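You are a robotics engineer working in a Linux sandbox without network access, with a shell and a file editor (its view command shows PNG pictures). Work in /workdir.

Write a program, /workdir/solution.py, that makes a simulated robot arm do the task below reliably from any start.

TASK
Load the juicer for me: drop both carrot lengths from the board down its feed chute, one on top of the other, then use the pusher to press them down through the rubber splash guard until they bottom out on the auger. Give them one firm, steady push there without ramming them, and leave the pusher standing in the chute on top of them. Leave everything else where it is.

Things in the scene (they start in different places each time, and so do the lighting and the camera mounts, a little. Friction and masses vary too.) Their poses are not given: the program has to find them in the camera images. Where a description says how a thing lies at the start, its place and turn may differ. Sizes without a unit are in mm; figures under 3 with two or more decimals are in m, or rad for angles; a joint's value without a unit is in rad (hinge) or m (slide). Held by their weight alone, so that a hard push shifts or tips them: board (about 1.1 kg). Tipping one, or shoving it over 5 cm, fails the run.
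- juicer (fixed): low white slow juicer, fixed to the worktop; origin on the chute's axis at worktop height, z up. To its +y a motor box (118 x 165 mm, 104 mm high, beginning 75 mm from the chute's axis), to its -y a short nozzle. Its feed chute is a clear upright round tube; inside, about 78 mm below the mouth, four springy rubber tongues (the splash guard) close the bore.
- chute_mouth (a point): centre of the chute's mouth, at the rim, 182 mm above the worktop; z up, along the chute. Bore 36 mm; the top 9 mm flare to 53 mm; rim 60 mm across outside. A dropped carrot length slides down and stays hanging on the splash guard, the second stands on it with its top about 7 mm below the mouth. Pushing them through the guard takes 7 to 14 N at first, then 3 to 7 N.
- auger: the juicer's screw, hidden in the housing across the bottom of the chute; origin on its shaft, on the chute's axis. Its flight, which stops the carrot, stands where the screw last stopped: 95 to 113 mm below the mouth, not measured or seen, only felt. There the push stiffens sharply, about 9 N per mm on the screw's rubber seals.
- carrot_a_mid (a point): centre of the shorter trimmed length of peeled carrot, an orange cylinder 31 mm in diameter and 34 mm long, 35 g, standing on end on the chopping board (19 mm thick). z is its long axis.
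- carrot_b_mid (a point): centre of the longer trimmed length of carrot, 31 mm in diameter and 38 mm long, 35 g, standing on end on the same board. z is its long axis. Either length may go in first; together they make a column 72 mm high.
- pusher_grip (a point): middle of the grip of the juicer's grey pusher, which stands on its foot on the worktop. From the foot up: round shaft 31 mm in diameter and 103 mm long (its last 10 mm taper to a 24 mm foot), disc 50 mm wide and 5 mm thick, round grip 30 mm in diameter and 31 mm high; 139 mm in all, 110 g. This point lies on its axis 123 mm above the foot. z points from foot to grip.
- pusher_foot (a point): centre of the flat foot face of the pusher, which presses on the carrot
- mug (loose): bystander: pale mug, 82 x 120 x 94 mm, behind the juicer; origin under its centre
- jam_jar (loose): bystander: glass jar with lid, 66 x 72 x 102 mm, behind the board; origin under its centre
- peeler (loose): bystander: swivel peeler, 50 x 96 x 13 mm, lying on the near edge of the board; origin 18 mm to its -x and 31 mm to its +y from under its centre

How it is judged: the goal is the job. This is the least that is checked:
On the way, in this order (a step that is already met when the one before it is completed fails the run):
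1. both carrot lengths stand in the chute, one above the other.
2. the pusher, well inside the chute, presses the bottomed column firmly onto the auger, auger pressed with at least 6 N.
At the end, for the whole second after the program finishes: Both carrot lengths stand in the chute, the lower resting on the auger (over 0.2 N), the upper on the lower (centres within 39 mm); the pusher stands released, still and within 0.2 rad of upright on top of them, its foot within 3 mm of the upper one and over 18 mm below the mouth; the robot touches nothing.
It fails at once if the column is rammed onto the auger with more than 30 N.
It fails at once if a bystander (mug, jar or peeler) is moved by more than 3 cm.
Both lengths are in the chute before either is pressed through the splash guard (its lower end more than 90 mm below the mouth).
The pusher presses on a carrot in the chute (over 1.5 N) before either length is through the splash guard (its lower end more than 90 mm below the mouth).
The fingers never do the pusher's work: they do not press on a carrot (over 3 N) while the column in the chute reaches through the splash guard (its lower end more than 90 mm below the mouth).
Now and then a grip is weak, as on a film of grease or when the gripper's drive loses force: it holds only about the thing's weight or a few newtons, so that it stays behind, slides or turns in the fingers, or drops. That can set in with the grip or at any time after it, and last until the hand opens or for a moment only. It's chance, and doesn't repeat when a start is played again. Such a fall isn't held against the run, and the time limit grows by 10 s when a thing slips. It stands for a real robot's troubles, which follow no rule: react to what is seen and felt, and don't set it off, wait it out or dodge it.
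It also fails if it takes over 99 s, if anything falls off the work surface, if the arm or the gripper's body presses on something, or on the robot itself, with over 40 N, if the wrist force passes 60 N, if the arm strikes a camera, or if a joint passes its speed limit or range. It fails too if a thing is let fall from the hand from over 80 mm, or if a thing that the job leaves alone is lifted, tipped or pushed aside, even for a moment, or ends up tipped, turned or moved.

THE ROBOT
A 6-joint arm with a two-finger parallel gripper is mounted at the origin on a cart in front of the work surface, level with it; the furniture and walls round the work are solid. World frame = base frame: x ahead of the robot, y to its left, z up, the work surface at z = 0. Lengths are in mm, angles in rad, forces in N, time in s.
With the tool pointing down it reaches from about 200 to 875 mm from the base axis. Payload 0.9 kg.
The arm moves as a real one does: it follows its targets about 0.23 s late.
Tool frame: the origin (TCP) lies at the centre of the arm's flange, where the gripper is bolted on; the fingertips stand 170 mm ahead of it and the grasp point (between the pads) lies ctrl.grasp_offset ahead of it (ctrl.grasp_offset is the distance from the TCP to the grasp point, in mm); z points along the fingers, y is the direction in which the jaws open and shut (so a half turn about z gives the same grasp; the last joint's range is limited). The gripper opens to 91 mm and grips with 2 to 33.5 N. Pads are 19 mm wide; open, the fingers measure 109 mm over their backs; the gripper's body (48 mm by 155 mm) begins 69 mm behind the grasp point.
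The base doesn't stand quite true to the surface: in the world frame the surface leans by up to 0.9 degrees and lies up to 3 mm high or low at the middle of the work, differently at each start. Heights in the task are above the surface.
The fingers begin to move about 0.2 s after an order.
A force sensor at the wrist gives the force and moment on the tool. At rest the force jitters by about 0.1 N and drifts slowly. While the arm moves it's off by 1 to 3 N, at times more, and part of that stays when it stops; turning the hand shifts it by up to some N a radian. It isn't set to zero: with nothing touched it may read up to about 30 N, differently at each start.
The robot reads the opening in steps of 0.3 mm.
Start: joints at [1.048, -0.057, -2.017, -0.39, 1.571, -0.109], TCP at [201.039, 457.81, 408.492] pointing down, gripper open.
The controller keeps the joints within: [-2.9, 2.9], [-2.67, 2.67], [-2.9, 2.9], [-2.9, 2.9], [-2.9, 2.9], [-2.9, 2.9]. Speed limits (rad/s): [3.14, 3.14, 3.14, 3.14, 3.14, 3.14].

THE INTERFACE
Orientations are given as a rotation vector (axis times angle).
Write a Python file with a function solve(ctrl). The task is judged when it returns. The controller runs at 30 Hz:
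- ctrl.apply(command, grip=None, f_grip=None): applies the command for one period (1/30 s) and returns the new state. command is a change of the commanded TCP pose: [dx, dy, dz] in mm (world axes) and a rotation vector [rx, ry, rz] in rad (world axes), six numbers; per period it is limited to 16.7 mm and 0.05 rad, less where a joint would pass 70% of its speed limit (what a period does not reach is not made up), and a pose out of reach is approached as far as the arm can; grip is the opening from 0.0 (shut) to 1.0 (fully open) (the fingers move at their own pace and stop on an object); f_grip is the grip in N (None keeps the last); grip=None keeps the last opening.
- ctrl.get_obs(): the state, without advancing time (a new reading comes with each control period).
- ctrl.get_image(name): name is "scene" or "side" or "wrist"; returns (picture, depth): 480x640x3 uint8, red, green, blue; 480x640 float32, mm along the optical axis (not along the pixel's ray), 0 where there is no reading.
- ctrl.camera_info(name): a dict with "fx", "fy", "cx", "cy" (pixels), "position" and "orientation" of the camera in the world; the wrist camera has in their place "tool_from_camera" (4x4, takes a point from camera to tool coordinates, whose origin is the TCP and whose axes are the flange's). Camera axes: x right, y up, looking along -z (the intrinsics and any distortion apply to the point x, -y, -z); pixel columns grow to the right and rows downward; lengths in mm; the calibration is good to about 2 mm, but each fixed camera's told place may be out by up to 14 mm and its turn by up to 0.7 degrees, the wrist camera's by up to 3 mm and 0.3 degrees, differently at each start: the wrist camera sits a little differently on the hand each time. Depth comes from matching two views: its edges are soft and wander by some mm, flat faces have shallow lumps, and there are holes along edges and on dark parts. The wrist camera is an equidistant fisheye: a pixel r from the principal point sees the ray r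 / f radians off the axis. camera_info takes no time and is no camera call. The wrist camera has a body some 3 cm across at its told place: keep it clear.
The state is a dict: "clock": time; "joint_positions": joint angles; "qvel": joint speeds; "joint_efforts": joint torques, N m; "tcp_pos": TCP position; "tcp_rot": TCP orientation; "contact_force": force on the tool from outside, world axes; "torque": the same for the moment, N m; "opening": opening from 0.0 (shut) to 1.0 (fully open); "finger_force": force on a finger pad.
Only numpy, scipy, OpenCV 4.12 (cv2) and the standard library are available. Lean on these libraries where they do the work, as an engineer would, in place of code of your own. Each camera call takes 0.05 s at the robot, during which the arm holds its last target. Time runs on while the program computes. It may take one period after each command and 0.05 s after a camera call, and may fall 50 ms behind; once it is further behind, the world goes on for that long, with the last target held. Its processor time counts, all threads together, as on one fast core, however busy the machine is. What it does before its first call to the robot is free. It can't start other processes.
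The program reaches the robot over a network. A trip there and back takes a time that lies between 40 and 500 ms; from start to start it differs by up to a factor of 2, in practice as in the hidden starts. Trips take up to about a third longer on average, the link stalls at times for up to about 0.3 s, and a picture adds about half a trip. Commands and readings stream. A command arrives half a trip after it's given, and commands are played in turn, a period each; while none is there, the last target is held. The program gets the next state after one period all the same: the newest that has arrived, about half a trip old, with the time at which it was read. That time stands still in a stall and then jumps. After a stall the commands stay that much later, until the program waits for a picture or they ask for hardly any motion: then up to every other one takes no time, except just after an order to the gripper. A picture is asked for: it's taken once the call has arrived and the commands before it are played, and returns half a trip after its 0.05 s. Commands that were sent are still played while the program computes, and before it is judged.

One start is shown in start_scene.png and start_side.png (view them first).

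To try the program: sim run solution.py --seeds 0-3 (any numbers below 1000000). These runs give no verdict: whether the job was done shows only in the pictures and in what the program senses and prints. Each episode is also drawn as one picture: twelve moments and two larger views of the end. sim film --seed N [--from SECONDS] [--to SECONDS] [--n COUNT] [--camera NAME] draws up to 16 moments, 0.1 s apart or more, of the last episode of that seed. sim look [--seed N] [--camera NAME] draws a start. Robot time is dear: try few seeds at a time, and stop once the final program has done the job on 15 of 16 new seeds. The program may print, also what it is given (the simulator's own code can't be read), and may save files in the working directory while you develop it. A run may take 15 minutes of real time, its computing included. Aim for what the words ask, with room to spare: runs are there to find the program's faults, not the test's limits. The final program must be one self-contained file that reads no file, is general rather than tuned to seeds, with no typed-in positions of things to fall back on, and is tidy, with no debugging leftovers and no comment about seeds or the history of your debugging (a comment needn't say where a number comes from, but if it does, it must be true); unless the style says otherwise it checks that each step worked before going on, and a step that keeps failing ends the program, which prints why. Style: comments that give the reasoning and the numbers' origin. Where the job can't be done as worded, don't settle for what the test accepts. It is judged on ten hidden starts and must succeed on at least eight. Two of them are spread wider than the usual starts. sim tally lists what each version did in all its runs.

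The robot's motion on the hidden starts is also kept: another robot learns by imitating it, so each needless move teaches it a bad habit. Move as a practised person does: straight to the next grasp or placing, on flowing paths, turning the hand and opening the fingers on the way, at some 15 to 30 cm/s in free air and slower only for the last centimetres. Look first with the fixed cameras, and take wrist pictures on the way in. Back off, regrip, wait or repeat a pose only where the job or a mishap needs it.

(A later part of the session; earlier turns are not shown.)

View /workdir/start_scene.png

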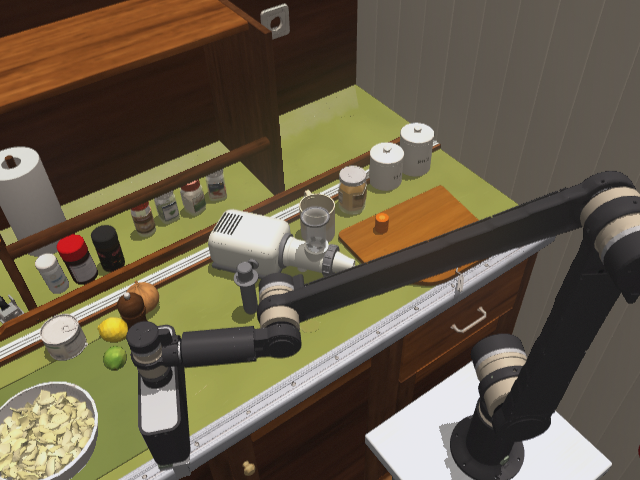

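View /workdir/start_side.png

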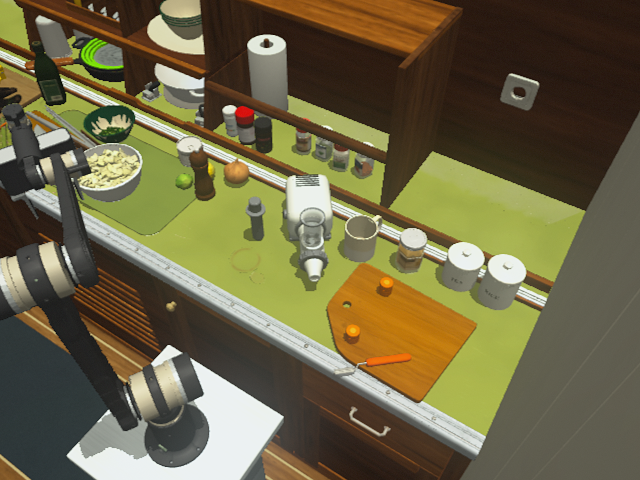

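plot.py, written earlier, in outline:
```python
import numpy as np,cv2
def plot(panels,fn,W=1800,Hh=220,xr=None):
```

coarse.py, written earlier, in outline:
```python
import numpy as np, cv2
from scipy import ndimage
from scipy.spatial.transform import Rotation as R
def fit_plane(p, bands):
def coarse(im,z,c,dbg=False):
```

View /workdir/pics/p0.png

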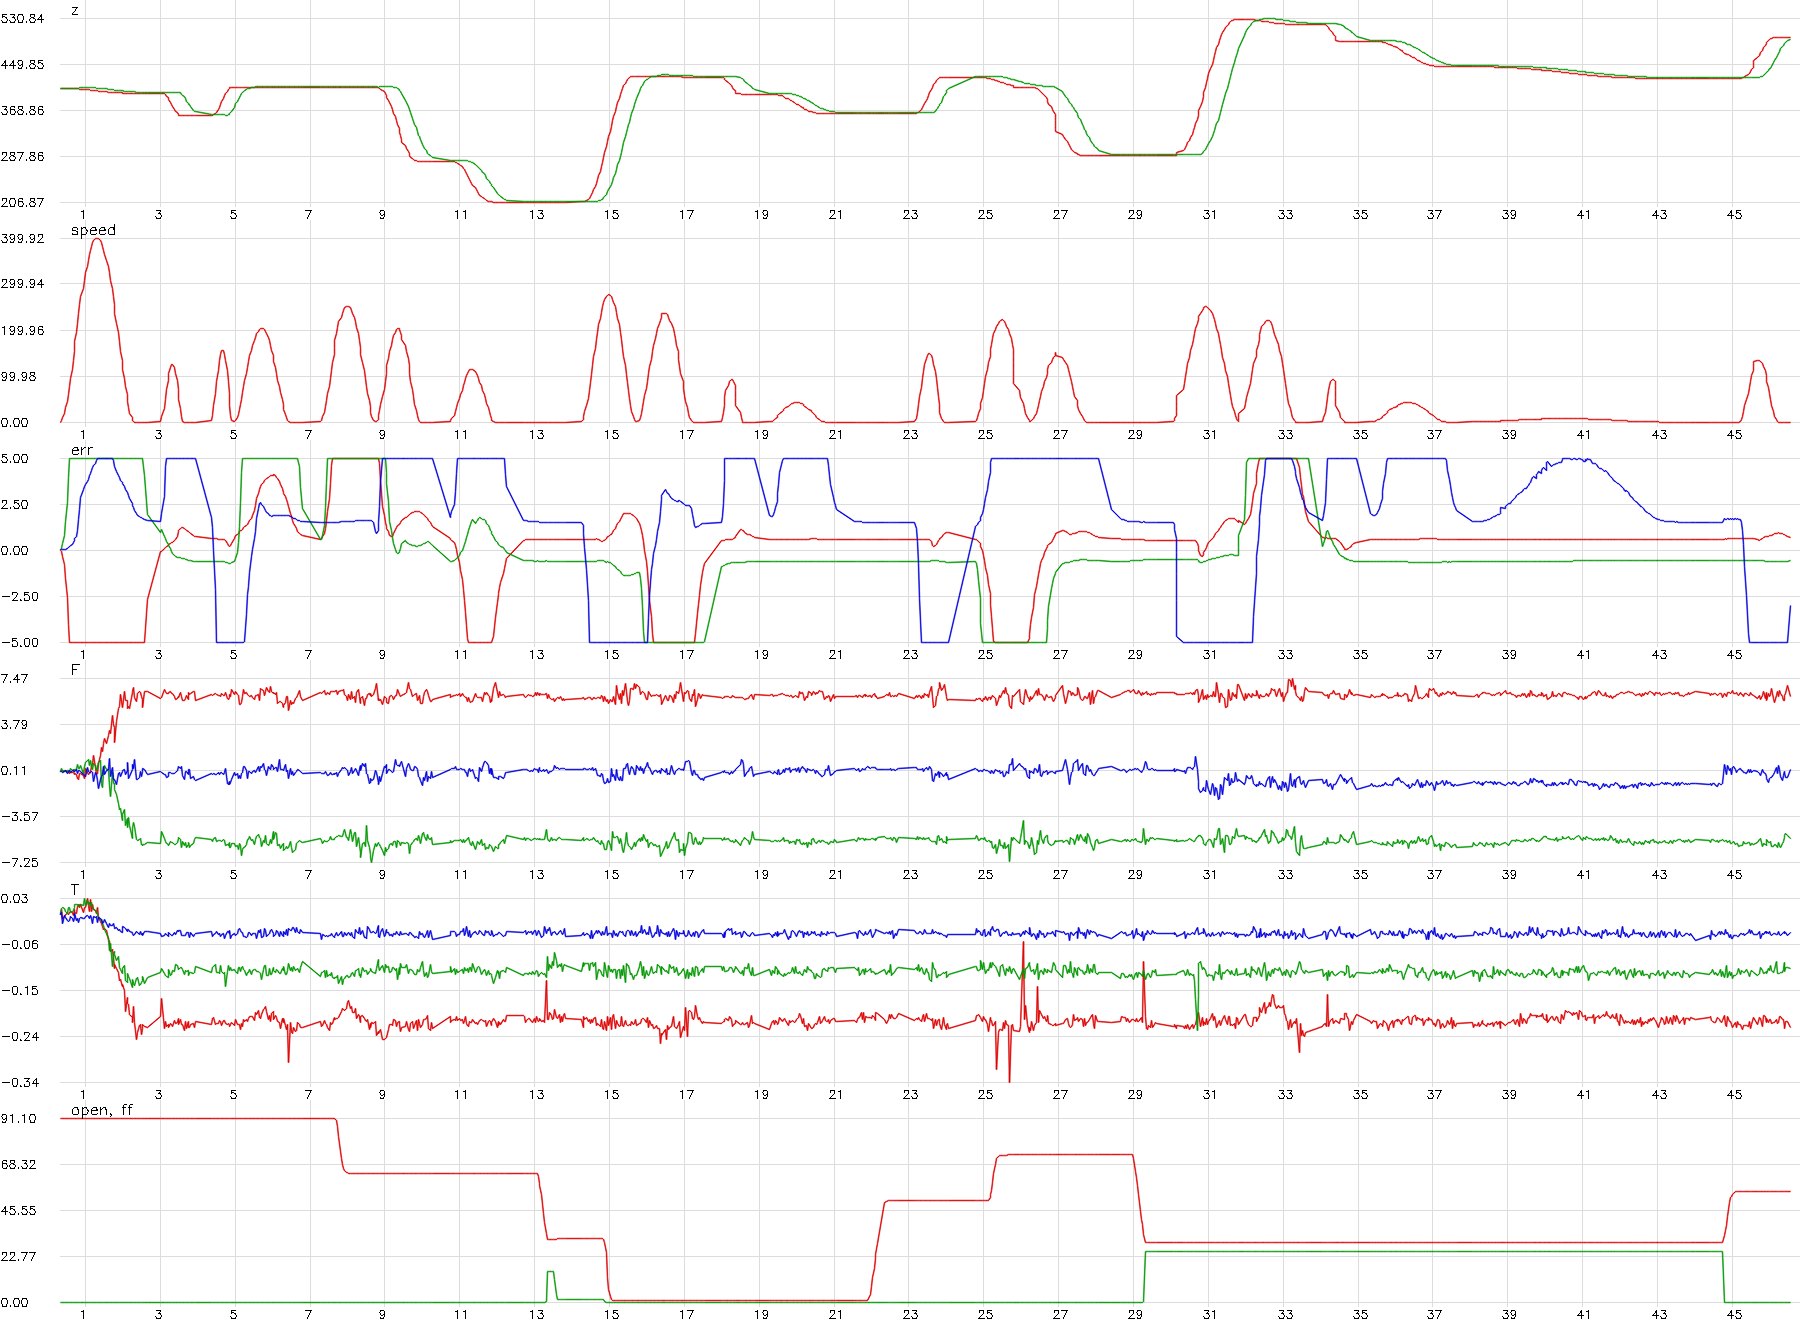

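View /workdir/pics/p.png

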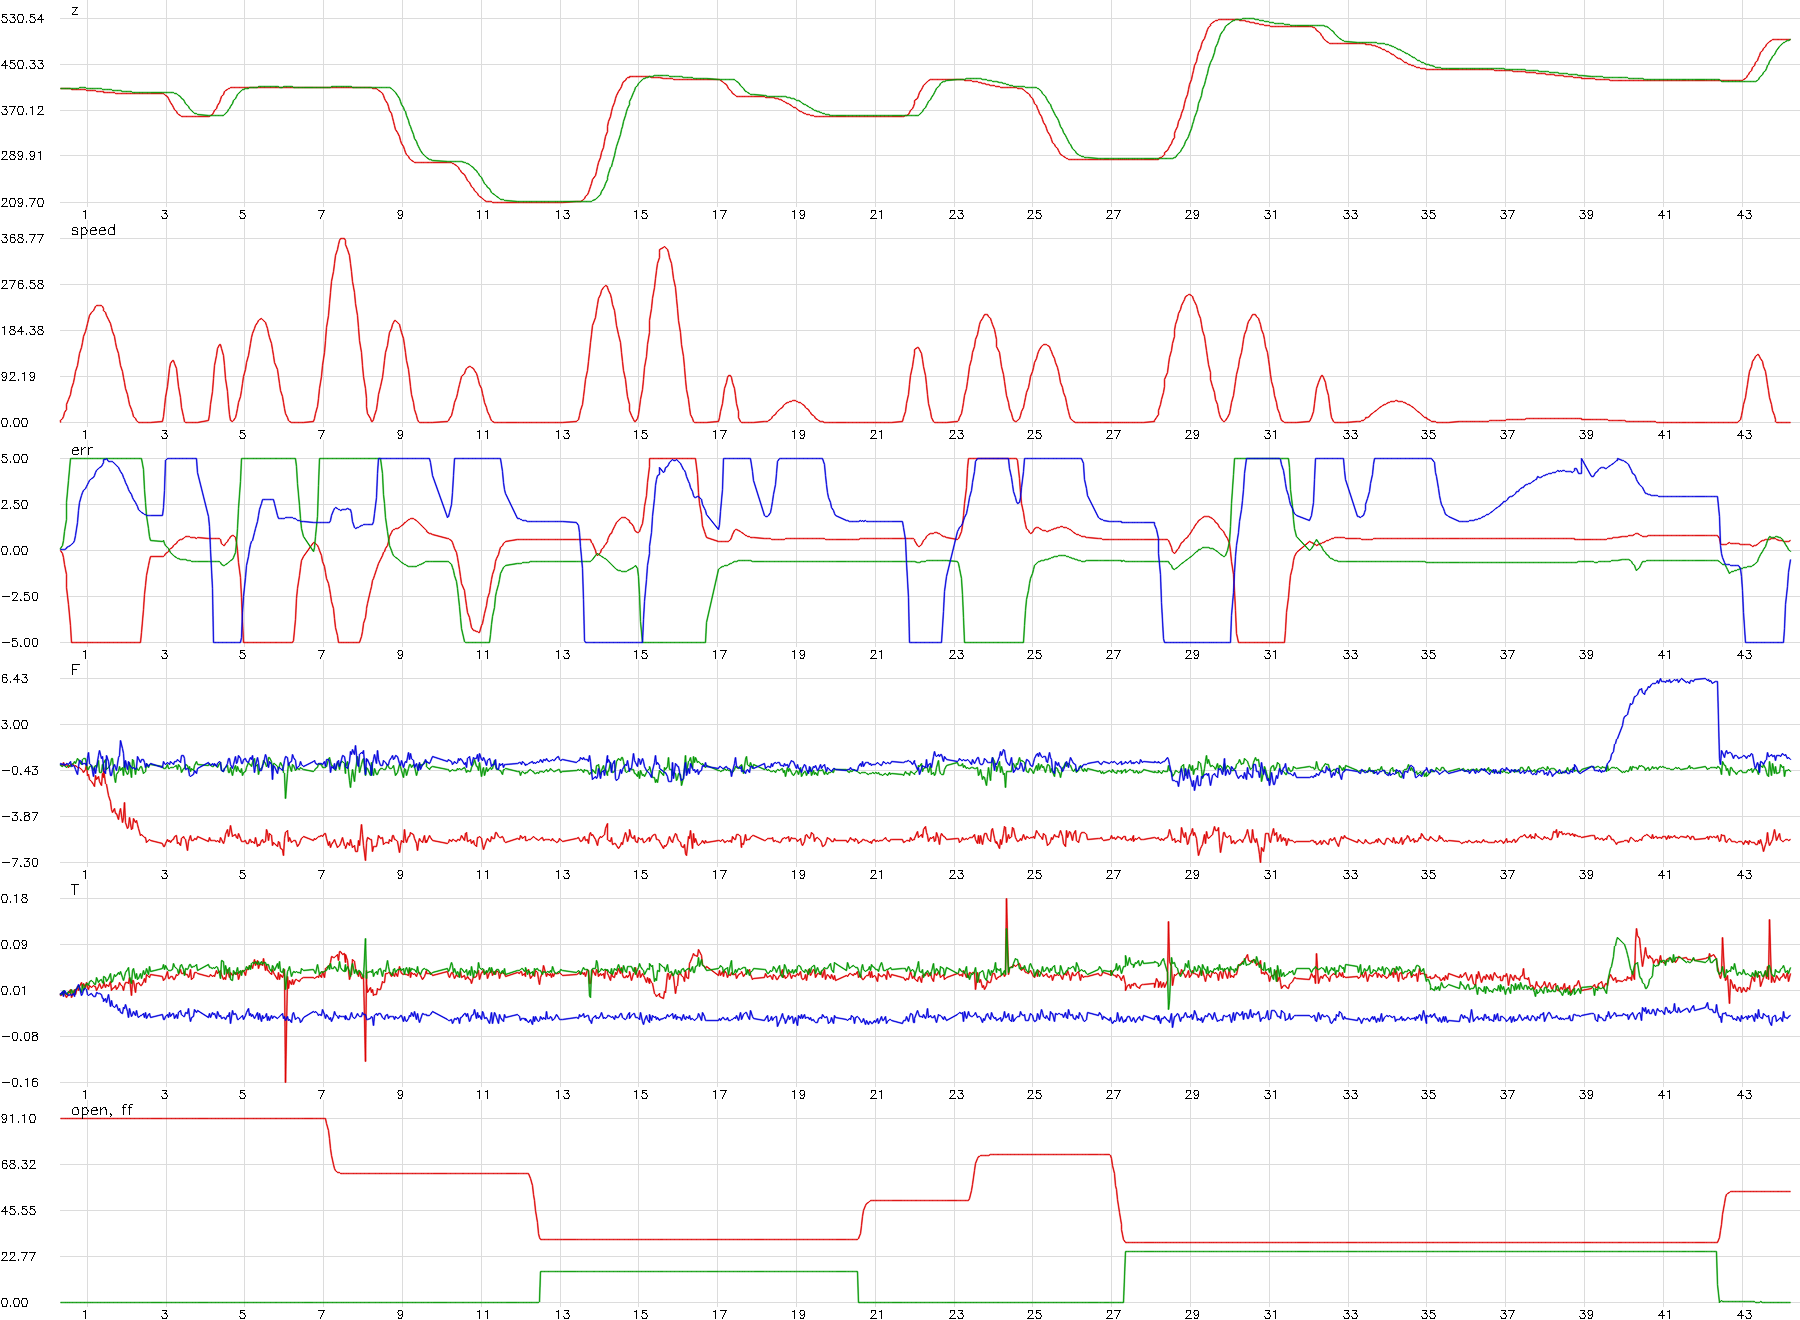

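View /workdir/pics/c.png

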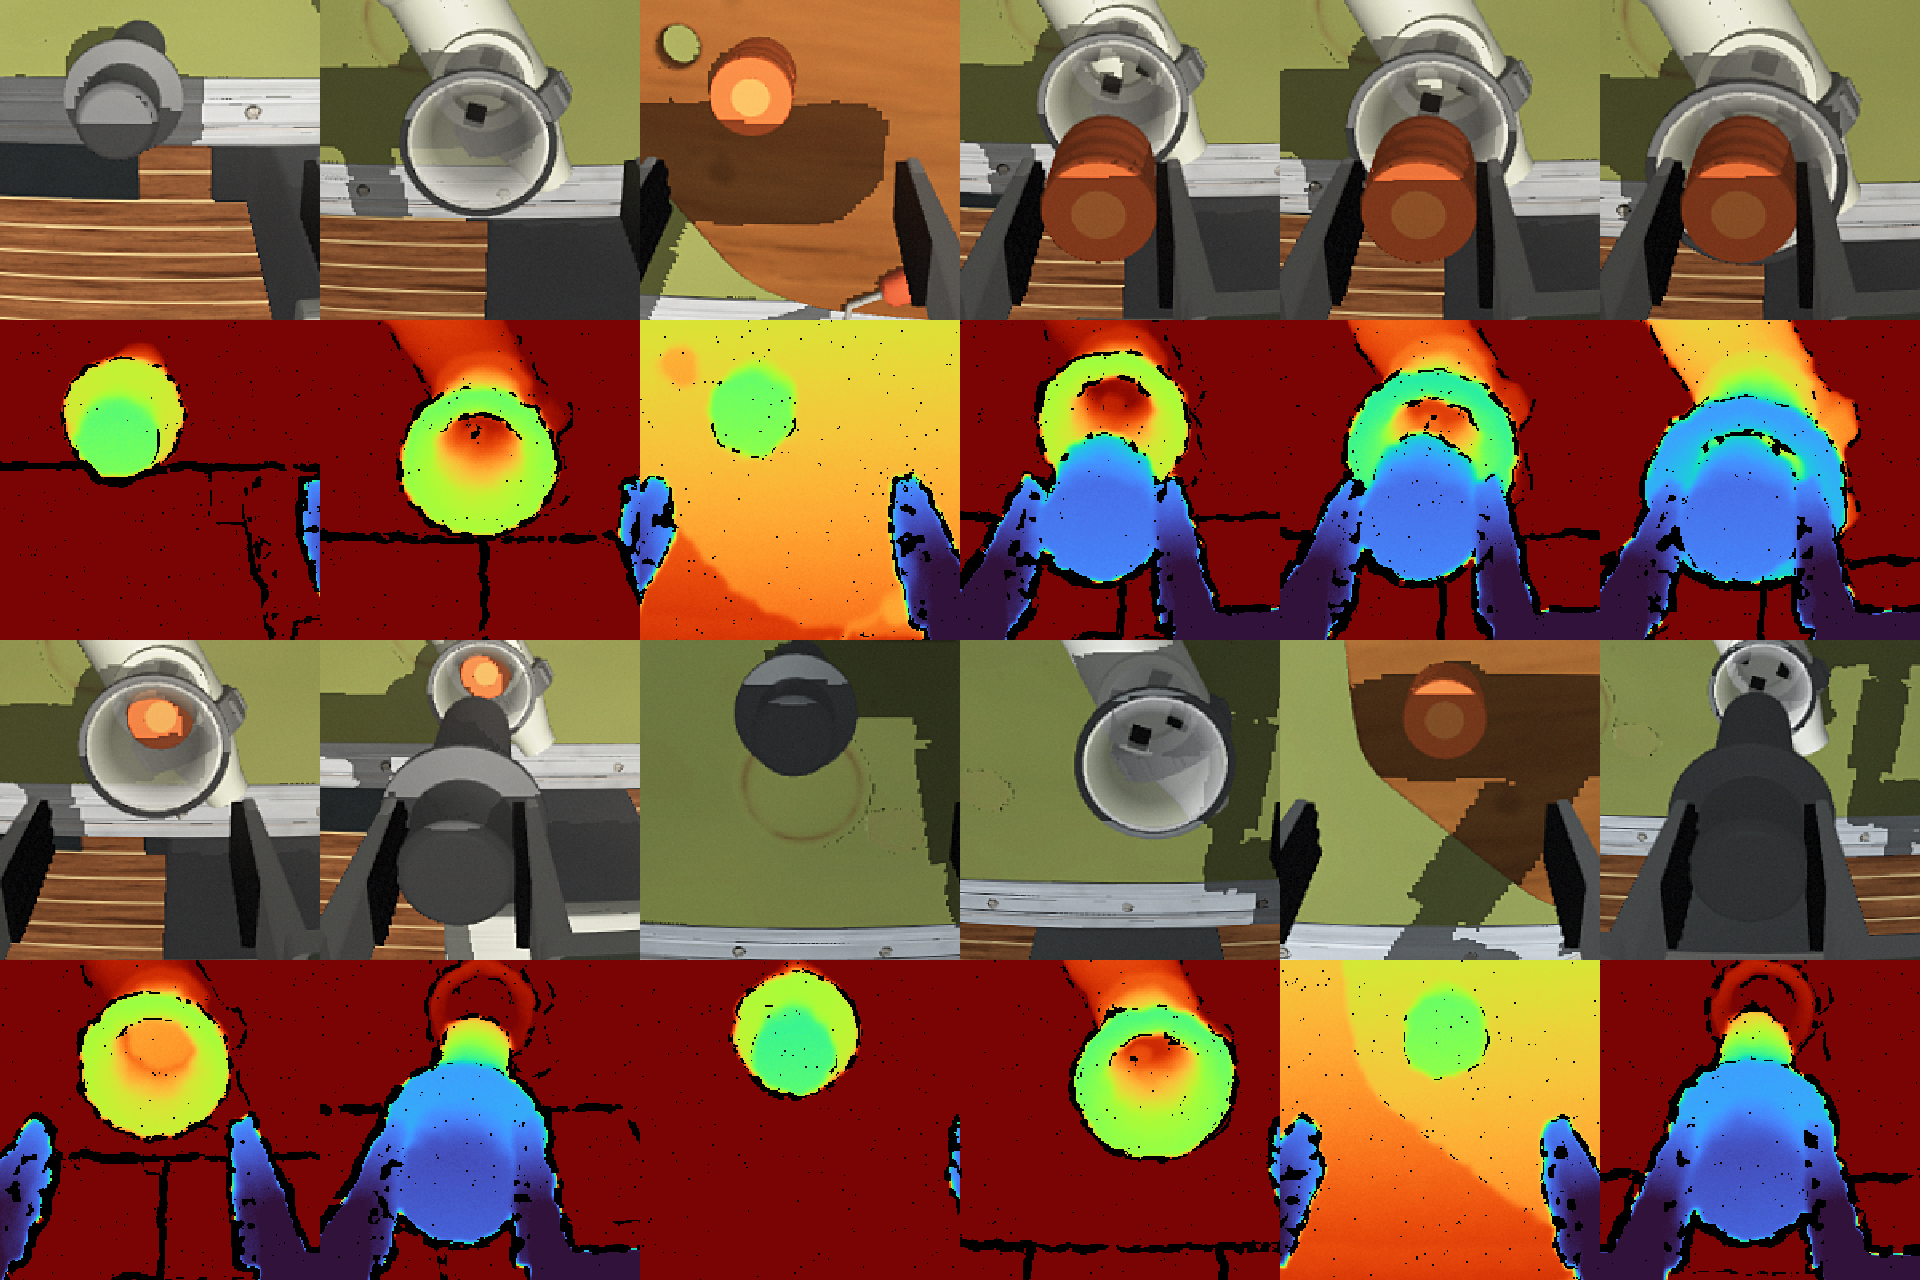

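```bash
cd /workdir; cat > fit1.py <<'E'
import pickle,time,numpy as np,cv2
from scipy.spatial.transform import Rotation as R
from scipy.optimize import least_squares
from plot import *
np.set_printoptions(precision=2,suppress=True,linewidth=200)
def cloud(p,tool=False):
    i=p['info'];z=p['z'];ob=p['obs']
    v,u=np.mgrid[:480,:640];x=(u-i['cx'])/i['fx'];y=(v-i['cy'])/i['fy'];th=np.hypot(x,y)+1e-9;k=np.tan(th)/th
    P=np.stack([x*k*z,-y*k*z,-z],-1);T=i['tool_from_camera'];P=(P@T[:3,:3].T+T[:3,3])
    return P,P@R.from_rotvec(ob['tcp_rot']).as_matrix().T+ob['tcp_pos']
def sd(prof,P,o,a):
    d=P-o;h=d@a;q=np.c_[np.linalg.norm(d-h[:,None]*a,axis=1),h]
    A=prof[:-1];e=np.diff(prof,axis=0);w=q[:,None]-A;t=np.clip((w*e).sum(-1)/(e*e).sum(-1),0,1)
    r=w-t[...,None]*e;D=np.linalg.norm(r,axis=-1);j=D.argmin(1);i=np.arange(len(P))
    return D[i,j]*np.sign(r[i,j,0]*e[j,1]-r[i,j,1]*e[j,0])
CH=np.array([(20.5,-40),(20.5,-12),(30,-3),(30,0),(26.5,0),(18,-9),(18,-40)],float)
def fit(prof,P,o,a,tilt):
    P=P[::max(1,len(P)//600)]
    ax=lambda x:(lambda v:v/np.linalg.norm(v))(a+np.r_[x[3:5],0]/50) if tilt else a
    s=least_squares(lambda x:sd(prof,P,x[:3],ax(x)),np.r_[o,[0,0] if tilt else []],loss='cauchy',f_scale=1,diff_step=None,max_nfev=30)
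    return s.x[:3],ax(s.x),np.median(np.abs(s.fun))
up=np.array([0,0,1.])
if __name__=='__main__':
  for f,ch in [('data/a_220120653.pkl',[497.8,-17.7,184]),('data/a_220129670.pkl',[424.6,116.2,182])]:
    d=pickle.load(open(f,'rb'));ch=np.array(ch)
    sc=[]
    for n,p in enumerate(d['pics']):
        if p['name']!='wrist':continue
        T,P=cloud(p);x=p['im'].astype(float);ok=p['z']>0
        g=ok&(x[...,1]>x[...,0])&(x[...,1]>1.3*x[...,2])&(np.abs(P[...,2])<20)&(P[...,0]<700)
        from coarse import fit_plane
        pl=fit_plane(P[g][::9],[10,4,2])
        s='%2d plane %s z@chute %.1f'%(n,pl[:2]*1000,pl@[ch[0],ch[1],1])
        m=ok&(np.linalg.norm(P[...,:2]-ch[:2],axis=-1)<34)&(np.abs(P[...,2]-ch[2]+4)<10)&(x[...,0]<1.3*x[...,2])&(T[...,2]>176)
        if m.sum()>200 and n not in(16,17,18):
            t=time.time();o,a,e=fit(CH,P[m],ch,up,False);s+=' chute %s e %.2f n %d  tcp-rel %s %.3fs'%(o,e,m.sum(),p['obs']['tcp_pos']-o,time.time()-t)
            if n in(3,7,11): q=P[m]-o;sc.append((np.hypot(q[:,0],q[:,1]),q[:,2]))
        print(s)
    a=np.full((500,900,3),255,np.uint8)
    for (r,z),c in zip(sc,[(0,0,255),(0,160,0),(255,0,0)]): a[(100-z*25).astype(int).clip(0,499),(r*25).astype(int).clip(0,899)]=c
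    cv2.polylines(a,[np.c_[CH[:,0]*25,100-CH[:,1]*25].astype(np.int32)],False,(0,0,0));cv2.imwrite('pics/c.png',a)
  d,A=arrays('data/a_220129670.pkl')
  i=d['pics'][4]['i']
  for k in range(i-22,i+4): print(k-i,round(A['clock'][k],3),A['cmd'][k],A['tcp_pos'][k]-A['cmd'][i-1]-[.59,-.6,1.53])
  for p in d['pics']: print(round(p['before']['clock'],3),round(p['obs']['clock'],3),p['obs']['tcp_pos']-A['cmd'][p['i']-1]-[.59,-.6,1.53])
  d,A=arrays('data/a_220120653.pkl');k=(A['clock']>13)&(A['clock']<15.2);print(np.c_[A['clock'],A['opening']*91,A['finger_force'],A['tcp_pos'][:,2]][k][::2])
E
python3 fit1.py
```

View /workdir/pics/c.png

```text
 1 plane [-4.11 12.99] z@chute 6.9 chute [495.96 -13.7  190.42] e 0.85 n 3056  tcp-rel [  8.83 173.89 209.58] 0.068s
 2 plane [-3.86 13.96] z@chute 5.6 chute [497.17 -16.63 186.43] e 0.69 n 2873  tcp-rel [  8.31 175.21 174.07] 0.025s
 3 plane [-3.64 14.03] z@chute 7.8 chute [500.58 -16.54 191.92] e 0.78 n 4926  tcp-rel [ -0.97  13.31 218.07] 0.064s
 4 plane [-2.63 15.19] z@chute 6.9
 5 plane [-2.05 15.29] z@chute 6.4
 6 plane [-2.25 15.33] z@chute 6.7
 7 plane [-3.36 14.59] z@chute 8.1 chute [499.08 -15.62 192.34] e 0.79 n 3951  tcp-rel [ -0.76  -3.17 235.99] 0.054s
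 8 plane [-3.24 14.8 ] z@chute 7.2 chute [497.46 -18.85 194.13] e 0.61 n 4339  tcp-rel [  0.98   0.49 204.7 ] 0.025s
 9 plane [-3.59 15.05] z@chute 7.3 chute [497.91 -19.22 194.26] e 0.55 n 5329  tcp-rel [  0.51   0.87 170.2 ] 0.023s
10 plane [-3.67 14.89] z@chute 7.4 chute [497.93 -19.45 194.32] e 0.57 n 6631  tcp-rel [  0.49   1.1  170.08] 0.038s
11 plane [-3.31 15.05] z@chute 8.6 chute [497.75 -18.65 195.55] e 0.56 n 4232  tcp-rel [  0.66   0.3  232.45] 0.020s
12 plane [-4.03 14.04] z@chute 4.6
13 plane [-4.21 13.98] z@chute 5.4
14 plane [-3.08 17.83] z@chute 9.1 chute [498.44 -17.8  190.47] e 0.74 n 1308  tcp-rel [  0.07   0.22 330.96] 0.022s
15 plane [-3.31 14.69] z@chute 8.2 chute [497.84 -18.49 195.21] e 0.66 n 1573  tcp-rel [  0.58   0.09 296.74] 0.024s
16 plane [-3.71 14.85] z@chute 8.2
17 plane [-3.46 14.84] z@chute 8.1
18 plane [-3.46 14.99] z@chute 9.6
 1 plane [-16.2   -1.19] z@chute 1.7 chute [423.04 115.18 184.4 ] e 0.54 n 3918  tcp-rel [-67.96 147.35 215.93] 0.018s
 2 plane [-17.34   0.95] z@chute 0.7 chute [423.47 115.82 183.48] e 0.62 n 5077  tcp-rel [-67.56 145.84 177.03] 0.029s
 3 plane [-17.12   5.18] z@chute 1.9 chute [425.83 119.23 187.25] e 0.85 n 4529  tcp-rel [  9.95  -1.75 222.74] 0.071s
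 4 plane [-15.05   3.55] z@chute 2.5
 5 plane [-15.75   1.89] z@chute 2.0
 6 plane [-15.19   3.36] z@chute 2.6
 7 plane [-16.9    1.54] z@chute 1.7 chute [422.41 118.49 187.78] e 0.84 n 2764  tcp-rel [  2.6   -3.41 236.15] 0.059s
 8 plane [-16.65   2.2 ] z@chute 1.5 chute [426.52 113.07 187.  ] e 0.90 n 2992  tcp-rel [ -1.32   2.51 207.69] 0.078s
 9 plane [-16.69   2.18] z@chute 1.7 chute [423.93 115.65 189.84] e 0.59 n 2816  tcp-rel [  1.25  -0.07 170.55] 0.028s
10 plane [-16.87   2.19] z@chute 1.8 chute [424.62 112.63 187.46] e 0.78 n 5919  tcp-rel [  0.57   2.95 172.92] 0.042s
11 plane [-16.82   2.21] z@chute 2.5 chute [423.95 116.03 191.03] e 0.59 n 4010  tcp-rel [  1.22  -0.45 232.69] 0.019s
12 plane [-17.62   0.67] z@chute 0.7
13 plane [-17.31   0.7 ] z@chute 1.0
14 plane [-17.49   4.95] z@chute 2.0 chute [423.01 116.86 184.09] e 0.68 n 1232  tcp-rel [  2.    -0.83 333.29] 0.022s
15 plane [-16.82   2.3 ] z@chute 1.7 chute [423.94 115.99 184.11] e 0.72 n 1446  tcp-rel [  1.25  -0.46 303.65] 0.026s
16 plane [-16.71   2.21] z@chute 1.9
17 plane [-16.59   2.23] z@chute 1.9
18 plane [-16.48   2.21] z@chute 2.3
-22 9.05 [ 456.36 -176.76  300.66] [ 0.88 -0.16 89.55]
-21 9.067 [ 456.36 -176.76  296.04] [ 0.92 -0.19 86.64]
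-20 9.1 [ 456.36 -176.76  291.95] [ 0.98 -0.23 80.66]
-19 9.15 [ 456.36 -176.76  288.43] [ 1.06 -0.28 71.4 ]
-18 9.183 [ 456.36 -176.76  285.48] [ 1.09 -0.3  65.14]
-17 9.2 [ 456.36 -176.76  283.11] [ 1.11 -0.31 62.01]
-16 9.233 [ 456.36 -176.76  281.29] [ 1.12 -0.32 55.8 ]
-15 9.283 [ 456.36 -176.76  280.  ] [ 1.1  -0.32 46.73]
-14 9.317 [ 456.36 -176.76  279.16] [ 1.07 -0.31 40.95]
-13 9.35 [ 456.36 -176.76  278.7 ] [ 1.02 -0.29 35.46]
-12 9.383 [ 456.36 -176.76  278.52] [ 0.96 -0.26 30.32]
-11 9.417 [ 456.36 -176.76  278.5 ] [ 0.89 -0.23 25.58]
-10 9.433 [ 456.36 -176.76  278.5 ] [ 0.86 -0.21 23.36]
-9 9.467 [ 456.36 -176.76  278.5 ] [ 0.78 -0.17 19.28]
-8 9.517 [ 456.36 -176.76  278.5 ] [ 0.66 -0.12 14.06]
-7 9.55 [ 456.36 -176.76  278.5 ] [ 0.58 -0.08 11.19]
-6 9.583 [ 456.36 -176.76  278.5 ] [ 0.51 -0.05  8.81]
-5 9.6 [ 456.36 -176.76  278.5 ] [ 0.47 -0.04  7.79]
-4 9.617 [ 456.36 -176.76  278.5 ] [ 0.44 -0.03  6.87]
-3 9.683 [ 456.36 -176.76  278.5 ] [ 0.33 -0.01  4.15]
-2 9.717 [ 456.36 -176.76  278.5 ] [ 0.29 -0.01  3.24]
-1 9.75 [ 456.36 -176.76  278.5 ] [ 0.26 -0.01  2.54]
0 10.133 [ 456.36 -176.76  278.48] [ 0.04 -0.03  0.23]
1 10.167 [ 456.37 -176.74  278.39] [ 0.03 -0.03  0.19]
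2 10.2 [ 456.4  -176.69  278.15] [ 0.03 -0.03  0.15]
3 10.233 [ 456.47 -176.6   277.7 ] [ 0.02 -0.03  0.13]
0.0 0.175 [-224.72  342.83  -87.36]
2.608 2.858 [-0.76  0.83  0.3 ]
3.8 4.042 [ 0.06 -0.03  0.49]
6.483 6.717 [-0.21  0.48 -0.03]
9.75 9.992 [ 0.09 -0.03  0.53]
11.608 11.892 [-0.03 -0.14  0.24]
13.05 13.308 [ 0.   -0.01  0.  ]
16.717 16.983 [-0.16 -0.5  -0.41]
17.9 18.167 [ 0.03 -0.    0.36]
20.0 20.25 [ 0.   -0.01  0.06]
21.417 21.667 [ 0.01 -0.01  0.04]
22.8 23.05 [-0.01 -0.01 -0.61]
26.383 26.633 [0.02 0.02 0.28]
27.808 28.025 [-0.01 -0.   -0.02]
31.683 31.933 [-0.16  0.44  0.05]
32.942 33.183 [ 0.02 -0.05  0.43]
35.542 35.792 [ 0.01 -0.08  0.05]
41.792 42.025 [0.2  0.01 1.38]
44.217 44.467 [-0.01  0.04 -0.45]
[[ 13.02  63.71   0.   208.4 ]
 [ 13.07  63.71   0.   208.4 ]
 [ 13.13  58.68   0.   208.39]
 [ 13.18  53.37   0.   208.39]
 [ 13.28  39.12   0.   208.39]
 [ 13.34  30.74  15.03 208.38]
 [ 13.41  30.74  14.99 208.37]
 [ 13.47  30.74  14.99 208.37]
 [ 13.54  30.74  11.23 208.38]
 [ 13.61  31.3    1.46 208.38]
 [ 13.68  31.3    1.08 208.38]
 [ 13.75  31.3    1.07 208.38]
 [ 13.81  31.3    1.06 208.38]
 [ 14.26  31.3    1.06 208.38]
 [ 14.31  31.3    1.06 208.38]
 [ 14.39  31.3    1.06 208.38]
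 [ 14.46  31.3    1.06 208.38]
 [ 14.52  31.3    1.06 208.38]
 [ 14.58  31.3    1.06 208.38]
 [ 14.66  31.3    1.06 208.41]
 [ 14.72  31.3    1.06 208.9 ]
 [ 14.78  31.3    1.06 211.04]
 [ 14.83  31.02   1.06 213.93]
 [ 14.91  24.59   0.   220.33]
 [ 14.98   6.15   0.   228.59]
 [ 15.05   1.4    0.   237.93]
 [ 15.12   0.56   0.   249.44]
 [ 15.19   0.56   0.   264.77]]
```

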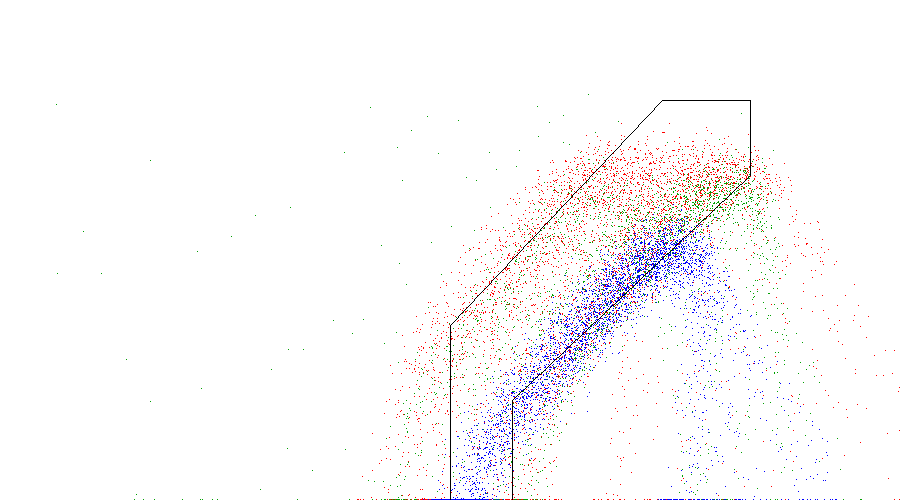

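```bash
cd /workdir; cat > fit2.py <<'E'
from fit1 import *
from coarse import fit_plane
from scipy.ndimage import map_coordinates
from scipy.optimize import minimize
CH=np.array([(30,-15),(30,0),(26.5,0),(18,-9),(18,-40)],float)
CAR=np.array([(0,-36),(15.5,-36),(15.5,0),(0,0)],float)
PU=np.array([(0,-139),(12,-139),(15.5,-129),(15.5,-36),(25,-36),(25,-31),(15,-31),(15,0),(0,0)],float)
def proj(p,X):
    i=p['info'];ob=p['obs'];T=i['tool_from_camera']
    c=((X-ob['tcp_pos'])@R.from_rotvec(ob['tcp_rot']).as_matrix()-T[:3,3])@T[:3,:3]
    r=np.hypot(c[...,0],c[...,1]);k=np.arctan2(r,-c[...,2])/r
    return i['cx']+i['fx']*c[...,0]*k,i['cy']-i['fy']*c[...,1]*k
an=np.linspace(0,2*np.pi,90,endpoint=False);U=np.c_[np.cos(an),np.sin(an),0*an]
if __name__=='__main__':
  out=[]
  for f,ch,ca,pu in [('data/a_220120653.pkl',[497.8,-17.7,189],[462.6,-203.6,53],[517.8,157.8,145]),('data/a_220129670.pkl',[424.6,116.2,184],[466,-162,56],[357.5,274.4,141])]:
    d=pickle.load(open(f,'rb'));ch=np.array(ch)
    for n,p in enumerate(d['pics']):
        if p['name']!='wrist':continue
        T,P=cloud(p);x=p['im'].astype(float);ok=p['z']>0
        g=ok&(x[...,1]>x[...,0])&(x[...,1]>1.3*x[...,2])&(np.abs(P[...,2])<20)&(P[...,0]<700)
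        pl=fit_plane(P[g][::9],[10,4,2])
        s='%2d z %.1f'%(n,182+pl@[ch[0],ch[1],1])
        m=ok&(np.linalg.norm(P[...,:2]-ch[:2],axis=-1)<34)&(np.abs(P[...,2]-ch[2]+2)<8)&(x[...,0]<1.3*x[...,2])&(T[...,2]>176)
        if m.sum()>200 and n not in(16,17,18):
            o,a,e=fit(CH,P[m],ch,up,False);s+=' chute %s e %.2f '%(o,e)
            L=np.log(x.mean(-1)+10);L=cv2.GaussianBlur(L,(0,0),.6)
            u,v=proj(p,o+U*26.5);zz=cv2.erode(np.where(ok,P[...,2],0).astype(np.float32)*-1,np.ones((7,7)))*-1
            vis=map_coordinates(zz,[v,u],order=0)<o[2]+8
            def sc(c):
                S=lambda r:map_coordinates(L,proj(p,c+U[vis]*r)[::-1],order=1)
                return -np.tanh((S(25.9)-S(27.1))/.3).mean()-np.tanh(np.abs(S(30.6)-S(29.4))/.3).mean()*0
            r=minimize(sc,o,method='Nelder-Mead',options=dict(initial_simplex=o+np.r_[np.zeros((1,3)),np.eye(3)],xatol=.03,fatol=1e-3))
            zp=182+pl@[ch[0],ch[1],1]
            r2=minimize(lambda c:sc(np.r_[c,zp]),o[:2],method='Nelder-Mead',options=dict(initial_simplex=o[:2]+np.r_[np.zeros((1,2)),np.eye(2)],xatol=.03,fatol=1e-3))
            s+=' edge %s %.2f vis %d | %s %.2f'%(r.x,r.fun,vis.sum(),r2.x,r2.fun)
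        Rm=R.from_rotvec(p['obs']['tcp_rot']).as_matrix();tool=lambda o:(o-p['obs']['tcp_pos'])@Rm
        hue=(x[...,1]-x[...,2])/np.maximum(x[...,0]-x[...,2],1);sat=1-x.min(-1)/np.maximum(x.max(-1),1)
        fing=(T[...,2]<174)&(np.abs(T[...,1])>p['obs']['opening']*45.5-2)
        if n in(4,5,6) or (n in(7,8,9) and 'a_220129' in f):
            c=np.array(ca,float) if n<7 else p['obs']['tcp_pos']+Rm@[0,0,152]
            m=ok&(np.linalg.norm(P[...,:2]-c[:2],axis=-1)<24)&(np.abs(P[...,2]-c[2]+10)<18)&(sat>.4)&~fing
            o,a,e=fit(CAR,P[m],c,up,True);s+='\n      carrot %s %s e %.2f tool %s over plane %.1f'%(o,a*57,e,tool(o),o[2]-pl@[o[0],o[1],1])
        if n in(1,2,12,13,14,15,16,17):
            c=np.array(pu,float) if n<14 else p['obs']['tcp_pos']+Rm@[0,0,143]
            m=ok&(np.linalg.norm(P[...,:2]-c[:2],axis=-1)<(30))&(np.abs(P[...,2]-c[2]+(55 if n<16 else 40))<(70 if n<16 else 50))&(sat<.3)&~fing&(T[...,2]>125)
            o,a,e=fit(PU,P[m],c,up,True);s+='\n      pusher %s %s e %.2f tool %s foot %s over plane %.1f'%(o,a*57,e,tool(o),tool(o-139*a),o[2]-pl@[o[0],o[1],1])
        print(s)
E
python3 fit2.py
```

```text
 1 z 188.9 chute [496.59 -17.18 187.93] e 0.65  edge [495.72 -18.66 184.53] -0.81 vis 90 | [498.04 -18.47] -0.21
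      pusher [516.03 158.55 146.75] [-0.52 -0.08 57.  ] e 0.67 tool [ 10.27   1.6  253.29] foot [ 11.     1.36 392.29] over plane 137.6
 2 z 187.6 chute [497.11 -17.48 186.88] e 0.69  edge [497.87 -14.63 186.91] -0.80 vis 90 | [498.39 -13.73] -0.81
      pusher [515.59 158.45 145.77] [-0.38 -0.71 56.99] e 0.71 tool [  9.05  -0.6  214.77] foot [  9.3   -2.78 353.76] over plane 137.8
 3 z 189.8 chute [497.56 -18.4  188.76] e 0.47  edge [496.88 -17.89 186.71] -0.98 vis 90 | [498.1  -17.82] -0.95
 4 z 188.9
      carrot [ 461.43 -204.09   52.64] [ 0.1  -1.   56.99] e 0.40 tool [ 12.92   3.82 227.93] over plane 48.5
 5 z 188.4
      carrot [ 461.64 -204.06   52.13] [-0.04 -0.46 57.  ] e 0.34 tool [ -2.23  -0.63 156.42] over plane 48.5
 6 z 188.7
      carrot [ 461.45 -206.55   52.45] [ 0.21 -0.9  56.99] e 0.38 tool [ -2.43   1.75 155.93] over plane 48.6
 7 z 190.1 chute [497.48 -18.51 189.06] e 0.50  edge [497.37 -18.13 187.76] -0.98 vis 75 | [498.04 -18.03] -0.97
 8 z 189.2 chute [497.3  -18.93 188.29] e 0.46  edge [497.73 -18.71 188.19] -0.98 vis 73 | [498.03 -18.75] -0.98
 9 z 189.3 chute [497.52 -19.41 188.22] e 0.44  edge [497.54 -19.13 187.36] -0.99 vis 72 | [498.28 -18.96] -0.98
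10 z 189.4 chute [497.77 -19.24 188.23] e 0.47  edge [497.92 -18.96 188.07] -0.97 vis 74 | [498.56 -18.94] -0.92
11 z 190.6 chute [497.37 -18.77 189.58] e 0.53  edge [497.13 -18.4  187.78] -0.97 vis 90 | [498.07 -18.57] -0.94
12 z 186.6
      pusher [516.16 157.38 144.76] [-0.05 -0.82 56.99] e 0.54 tool [ -3.01  -0.64 145.74] foot [ -3.58  -3.11 284.72] over plane 137.8
13 z 187.4
      pusher [516.26 155.06 145.65] [ 0.15 -1.28 56.99] e 0.42 tool [ -2.78   1.71 144.15] foot [ -3.78  -1.94 283.1 ] over plane 137.9
14 z 191.1 chute [498.28 -17.91 190.46] e 0.74  edge [497.33 -17.5  191.14] -0.92 vis 61 | [497.32 -17.5 ] -0.92
      pusher [496.78 -19.39 377.28] [ 0.14 -1.29 56.99] e 0.47 tool [ -2.43   1.67 144.14] foot [ -3.44  -1.61 283.1 ] over plane 368.2
15 z 190.2 chute [497.94 -18.7  189.28] e 0.62  edge [497.52 -18.19 190.55] -0.95 vis 65 | [497.45 -18.17] -0.95
      pusher [496.53 -21.1  347.82] [ 0.14 -1.47 56.98] e 0.48 tool [ -2.57   2.21 144.13] foot [ -3.57  -1.84 283.07] over plane 339.7
16 z 190.2
      pusher [496.49 -20.48 302.24] [ 0.25 -1.28 56.99] e 0.47 tool [ -2.59   1.59 144.2 ] foot [ -3.85  -2.02 283.15] over plane 294.0
17 z 190.1
      pusher [496.34 -20.57 282.24] [-0.4  -1.52 56.98] e 0.50 tool [ -2.73   1.76 144.15] foot [ -2.39  -2.4  283.09] over plane 274.2
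18 z 191.6
 1 z 183.7 chute [423.18 115.04 184.39] e 0.60  edge [423.02 115.96 184.57] -0.77 vis 90 | [422.99 115.37] -0.76
      pusher [354.75 275.64 141.76] [ 0.03  0.07 57.  ] e 0.67 tool [ -1.3  -13.36 258.55] foot [ -1.9  -13.33 397.54] over plane 139.1
 2 z 182.7 chute [423.41 115.5  183.53] e 0.50  edge [423.2  115.8  183.21] -0.78 vis 90 | [423.18 115.43] -0.78
      pusher [355.02 275.08 141.08] [ 0.93  0.43 56.99] e 0.52 tool [ -1.95 -14.18 219.38] foot [ -4.86 -13.61 358.35] over plane 139.0
 3 z 183.9 chute [424.02 116.49 184.58] e 0.52  edge [424.86 116.28 186.59] -0.92 vis 90 | [423.95 116.43] -0.90
 4 z 184.5
      carrot [ 464.91 -161.76   55.48] [ 1.53  0.03 56.98] e 0.46 tool [  6.74 -16.53 225.04] over plane 54.6
 5 z 184.0
      carrot [ 465.07 -162.59   55.4 ] [ 1.29  0.17 56.99] e 0.37 tool [ -2.24  -1.33 156.05] over plane 54.6
 6 z 184.6
      carrot [ 465.29 -162.08   55.67] [ 1.62 -0.26 56.98] e 0.35 tool [ -2.13  -1.47 155.54] over plane 54.6
 7 z 183.7 chute [423.75 116.08 184.16] e 0.56  edge [424.19 116.08 185.15] -0.88 vis 63 | [423.89 116.16] -0.88
      carrot [423.28 115.83 268.34] [ 1.14 -0.67 56.98] e 0.41 tool [ -2.29  -1.2  155.57] over plane 266.6
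 8 z 183.5 chute [423.65 115.54 183.89] e 0.49  edge [424.39 115.68 184.89] -0.90 vis 53 | [424.09 115.81] -0.89
      carrot [423.88 116.44 239.16] [ 1.28  0.04 56.99] e 0.39 tool [ -2.07  -1.41 155.52] over plane 237.7
 9 z 183.7 chute [423.16 115.85 183.84] e 0.44  edge [424.38 115.67 184.02] -0.90 vis 42 | [424.3 115.7] -0.90
      carrot [423.61 116.53 204.85] [ 0.49 -0.12 57.  ] e 0.39 tool [ -2.28  -1.52 155.53] over plane 203.1
10 z 183.8 chute [424.   115.72 184.3 ] e 0.49  edge [424.79 115.5  185.49] -0.95 vis 81 | [424.13 115.7 ] -0.93
11 z 184.5 chute [423.72 115.9  185.05] e 0.53  edge [424.35 115.76 186.47] -0.91 vis 90 | [423.79 115.87] -0.90
12 z 182.7
      pusher [355.32 275.26 141.11] [ 0.79  0.03 56.99] e 0.46 tool [ -3.46  -1.89 144.43] foot [ -6.06  -2.29 283.4 ] over plane 139.1
13 z 183.0
      pusher [355.41 275.09 141.34] [ 0.69  0.21 57.  ] e 0.45 tool [ -3.31  -1.8  143.9 ] foot [ -5.64  -1.8  282.88] over plane 139.0
14 z 184.0 chute [421.79 117.18 183.78] e 0.66  edge [423.9  116.79 187.19] -0.68 vis 59 | [423.46 116.87] -0.67
      pusher [422.54 117.58 373.43] [ 0.9   0.01 56.99] e 0.40 tool [ -3.08  -1.71 143.94] foot [ -5.86  -1.84 282.91] over plane 371.4
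15 z 183.7 chute [422.48 116.33 183.76] e 0.73  edge [423.95 115.98 185.74] -0.78 vis 61 | [423.61 116.01] -0.77
      pusher [422.48 116.06 343.86] [ 0.72 -0.31 56.99] e 0.41 tool [ -3.39  -1.03 143.88] foot [ -5.81  -2.29 282.86] over plane 342.1
16 z 183.9
      pusher [422.61 116.39 298.43] [ 0.54 -0.19 57.  ] e 0.41 tool [ -3.26  -1.48 143.93] foot [ -5.23  -2.52 282.91] over plane 296.5
17 z 183.9
      pusher [423.2  116.75 279.89] [ 0.65 -0.44 56.99] e 0.45 tool [ -3.29  -1.36 143.81] foot [ -5.95  -2.63 282.77] over plane 277.9
18 z 184.3
```

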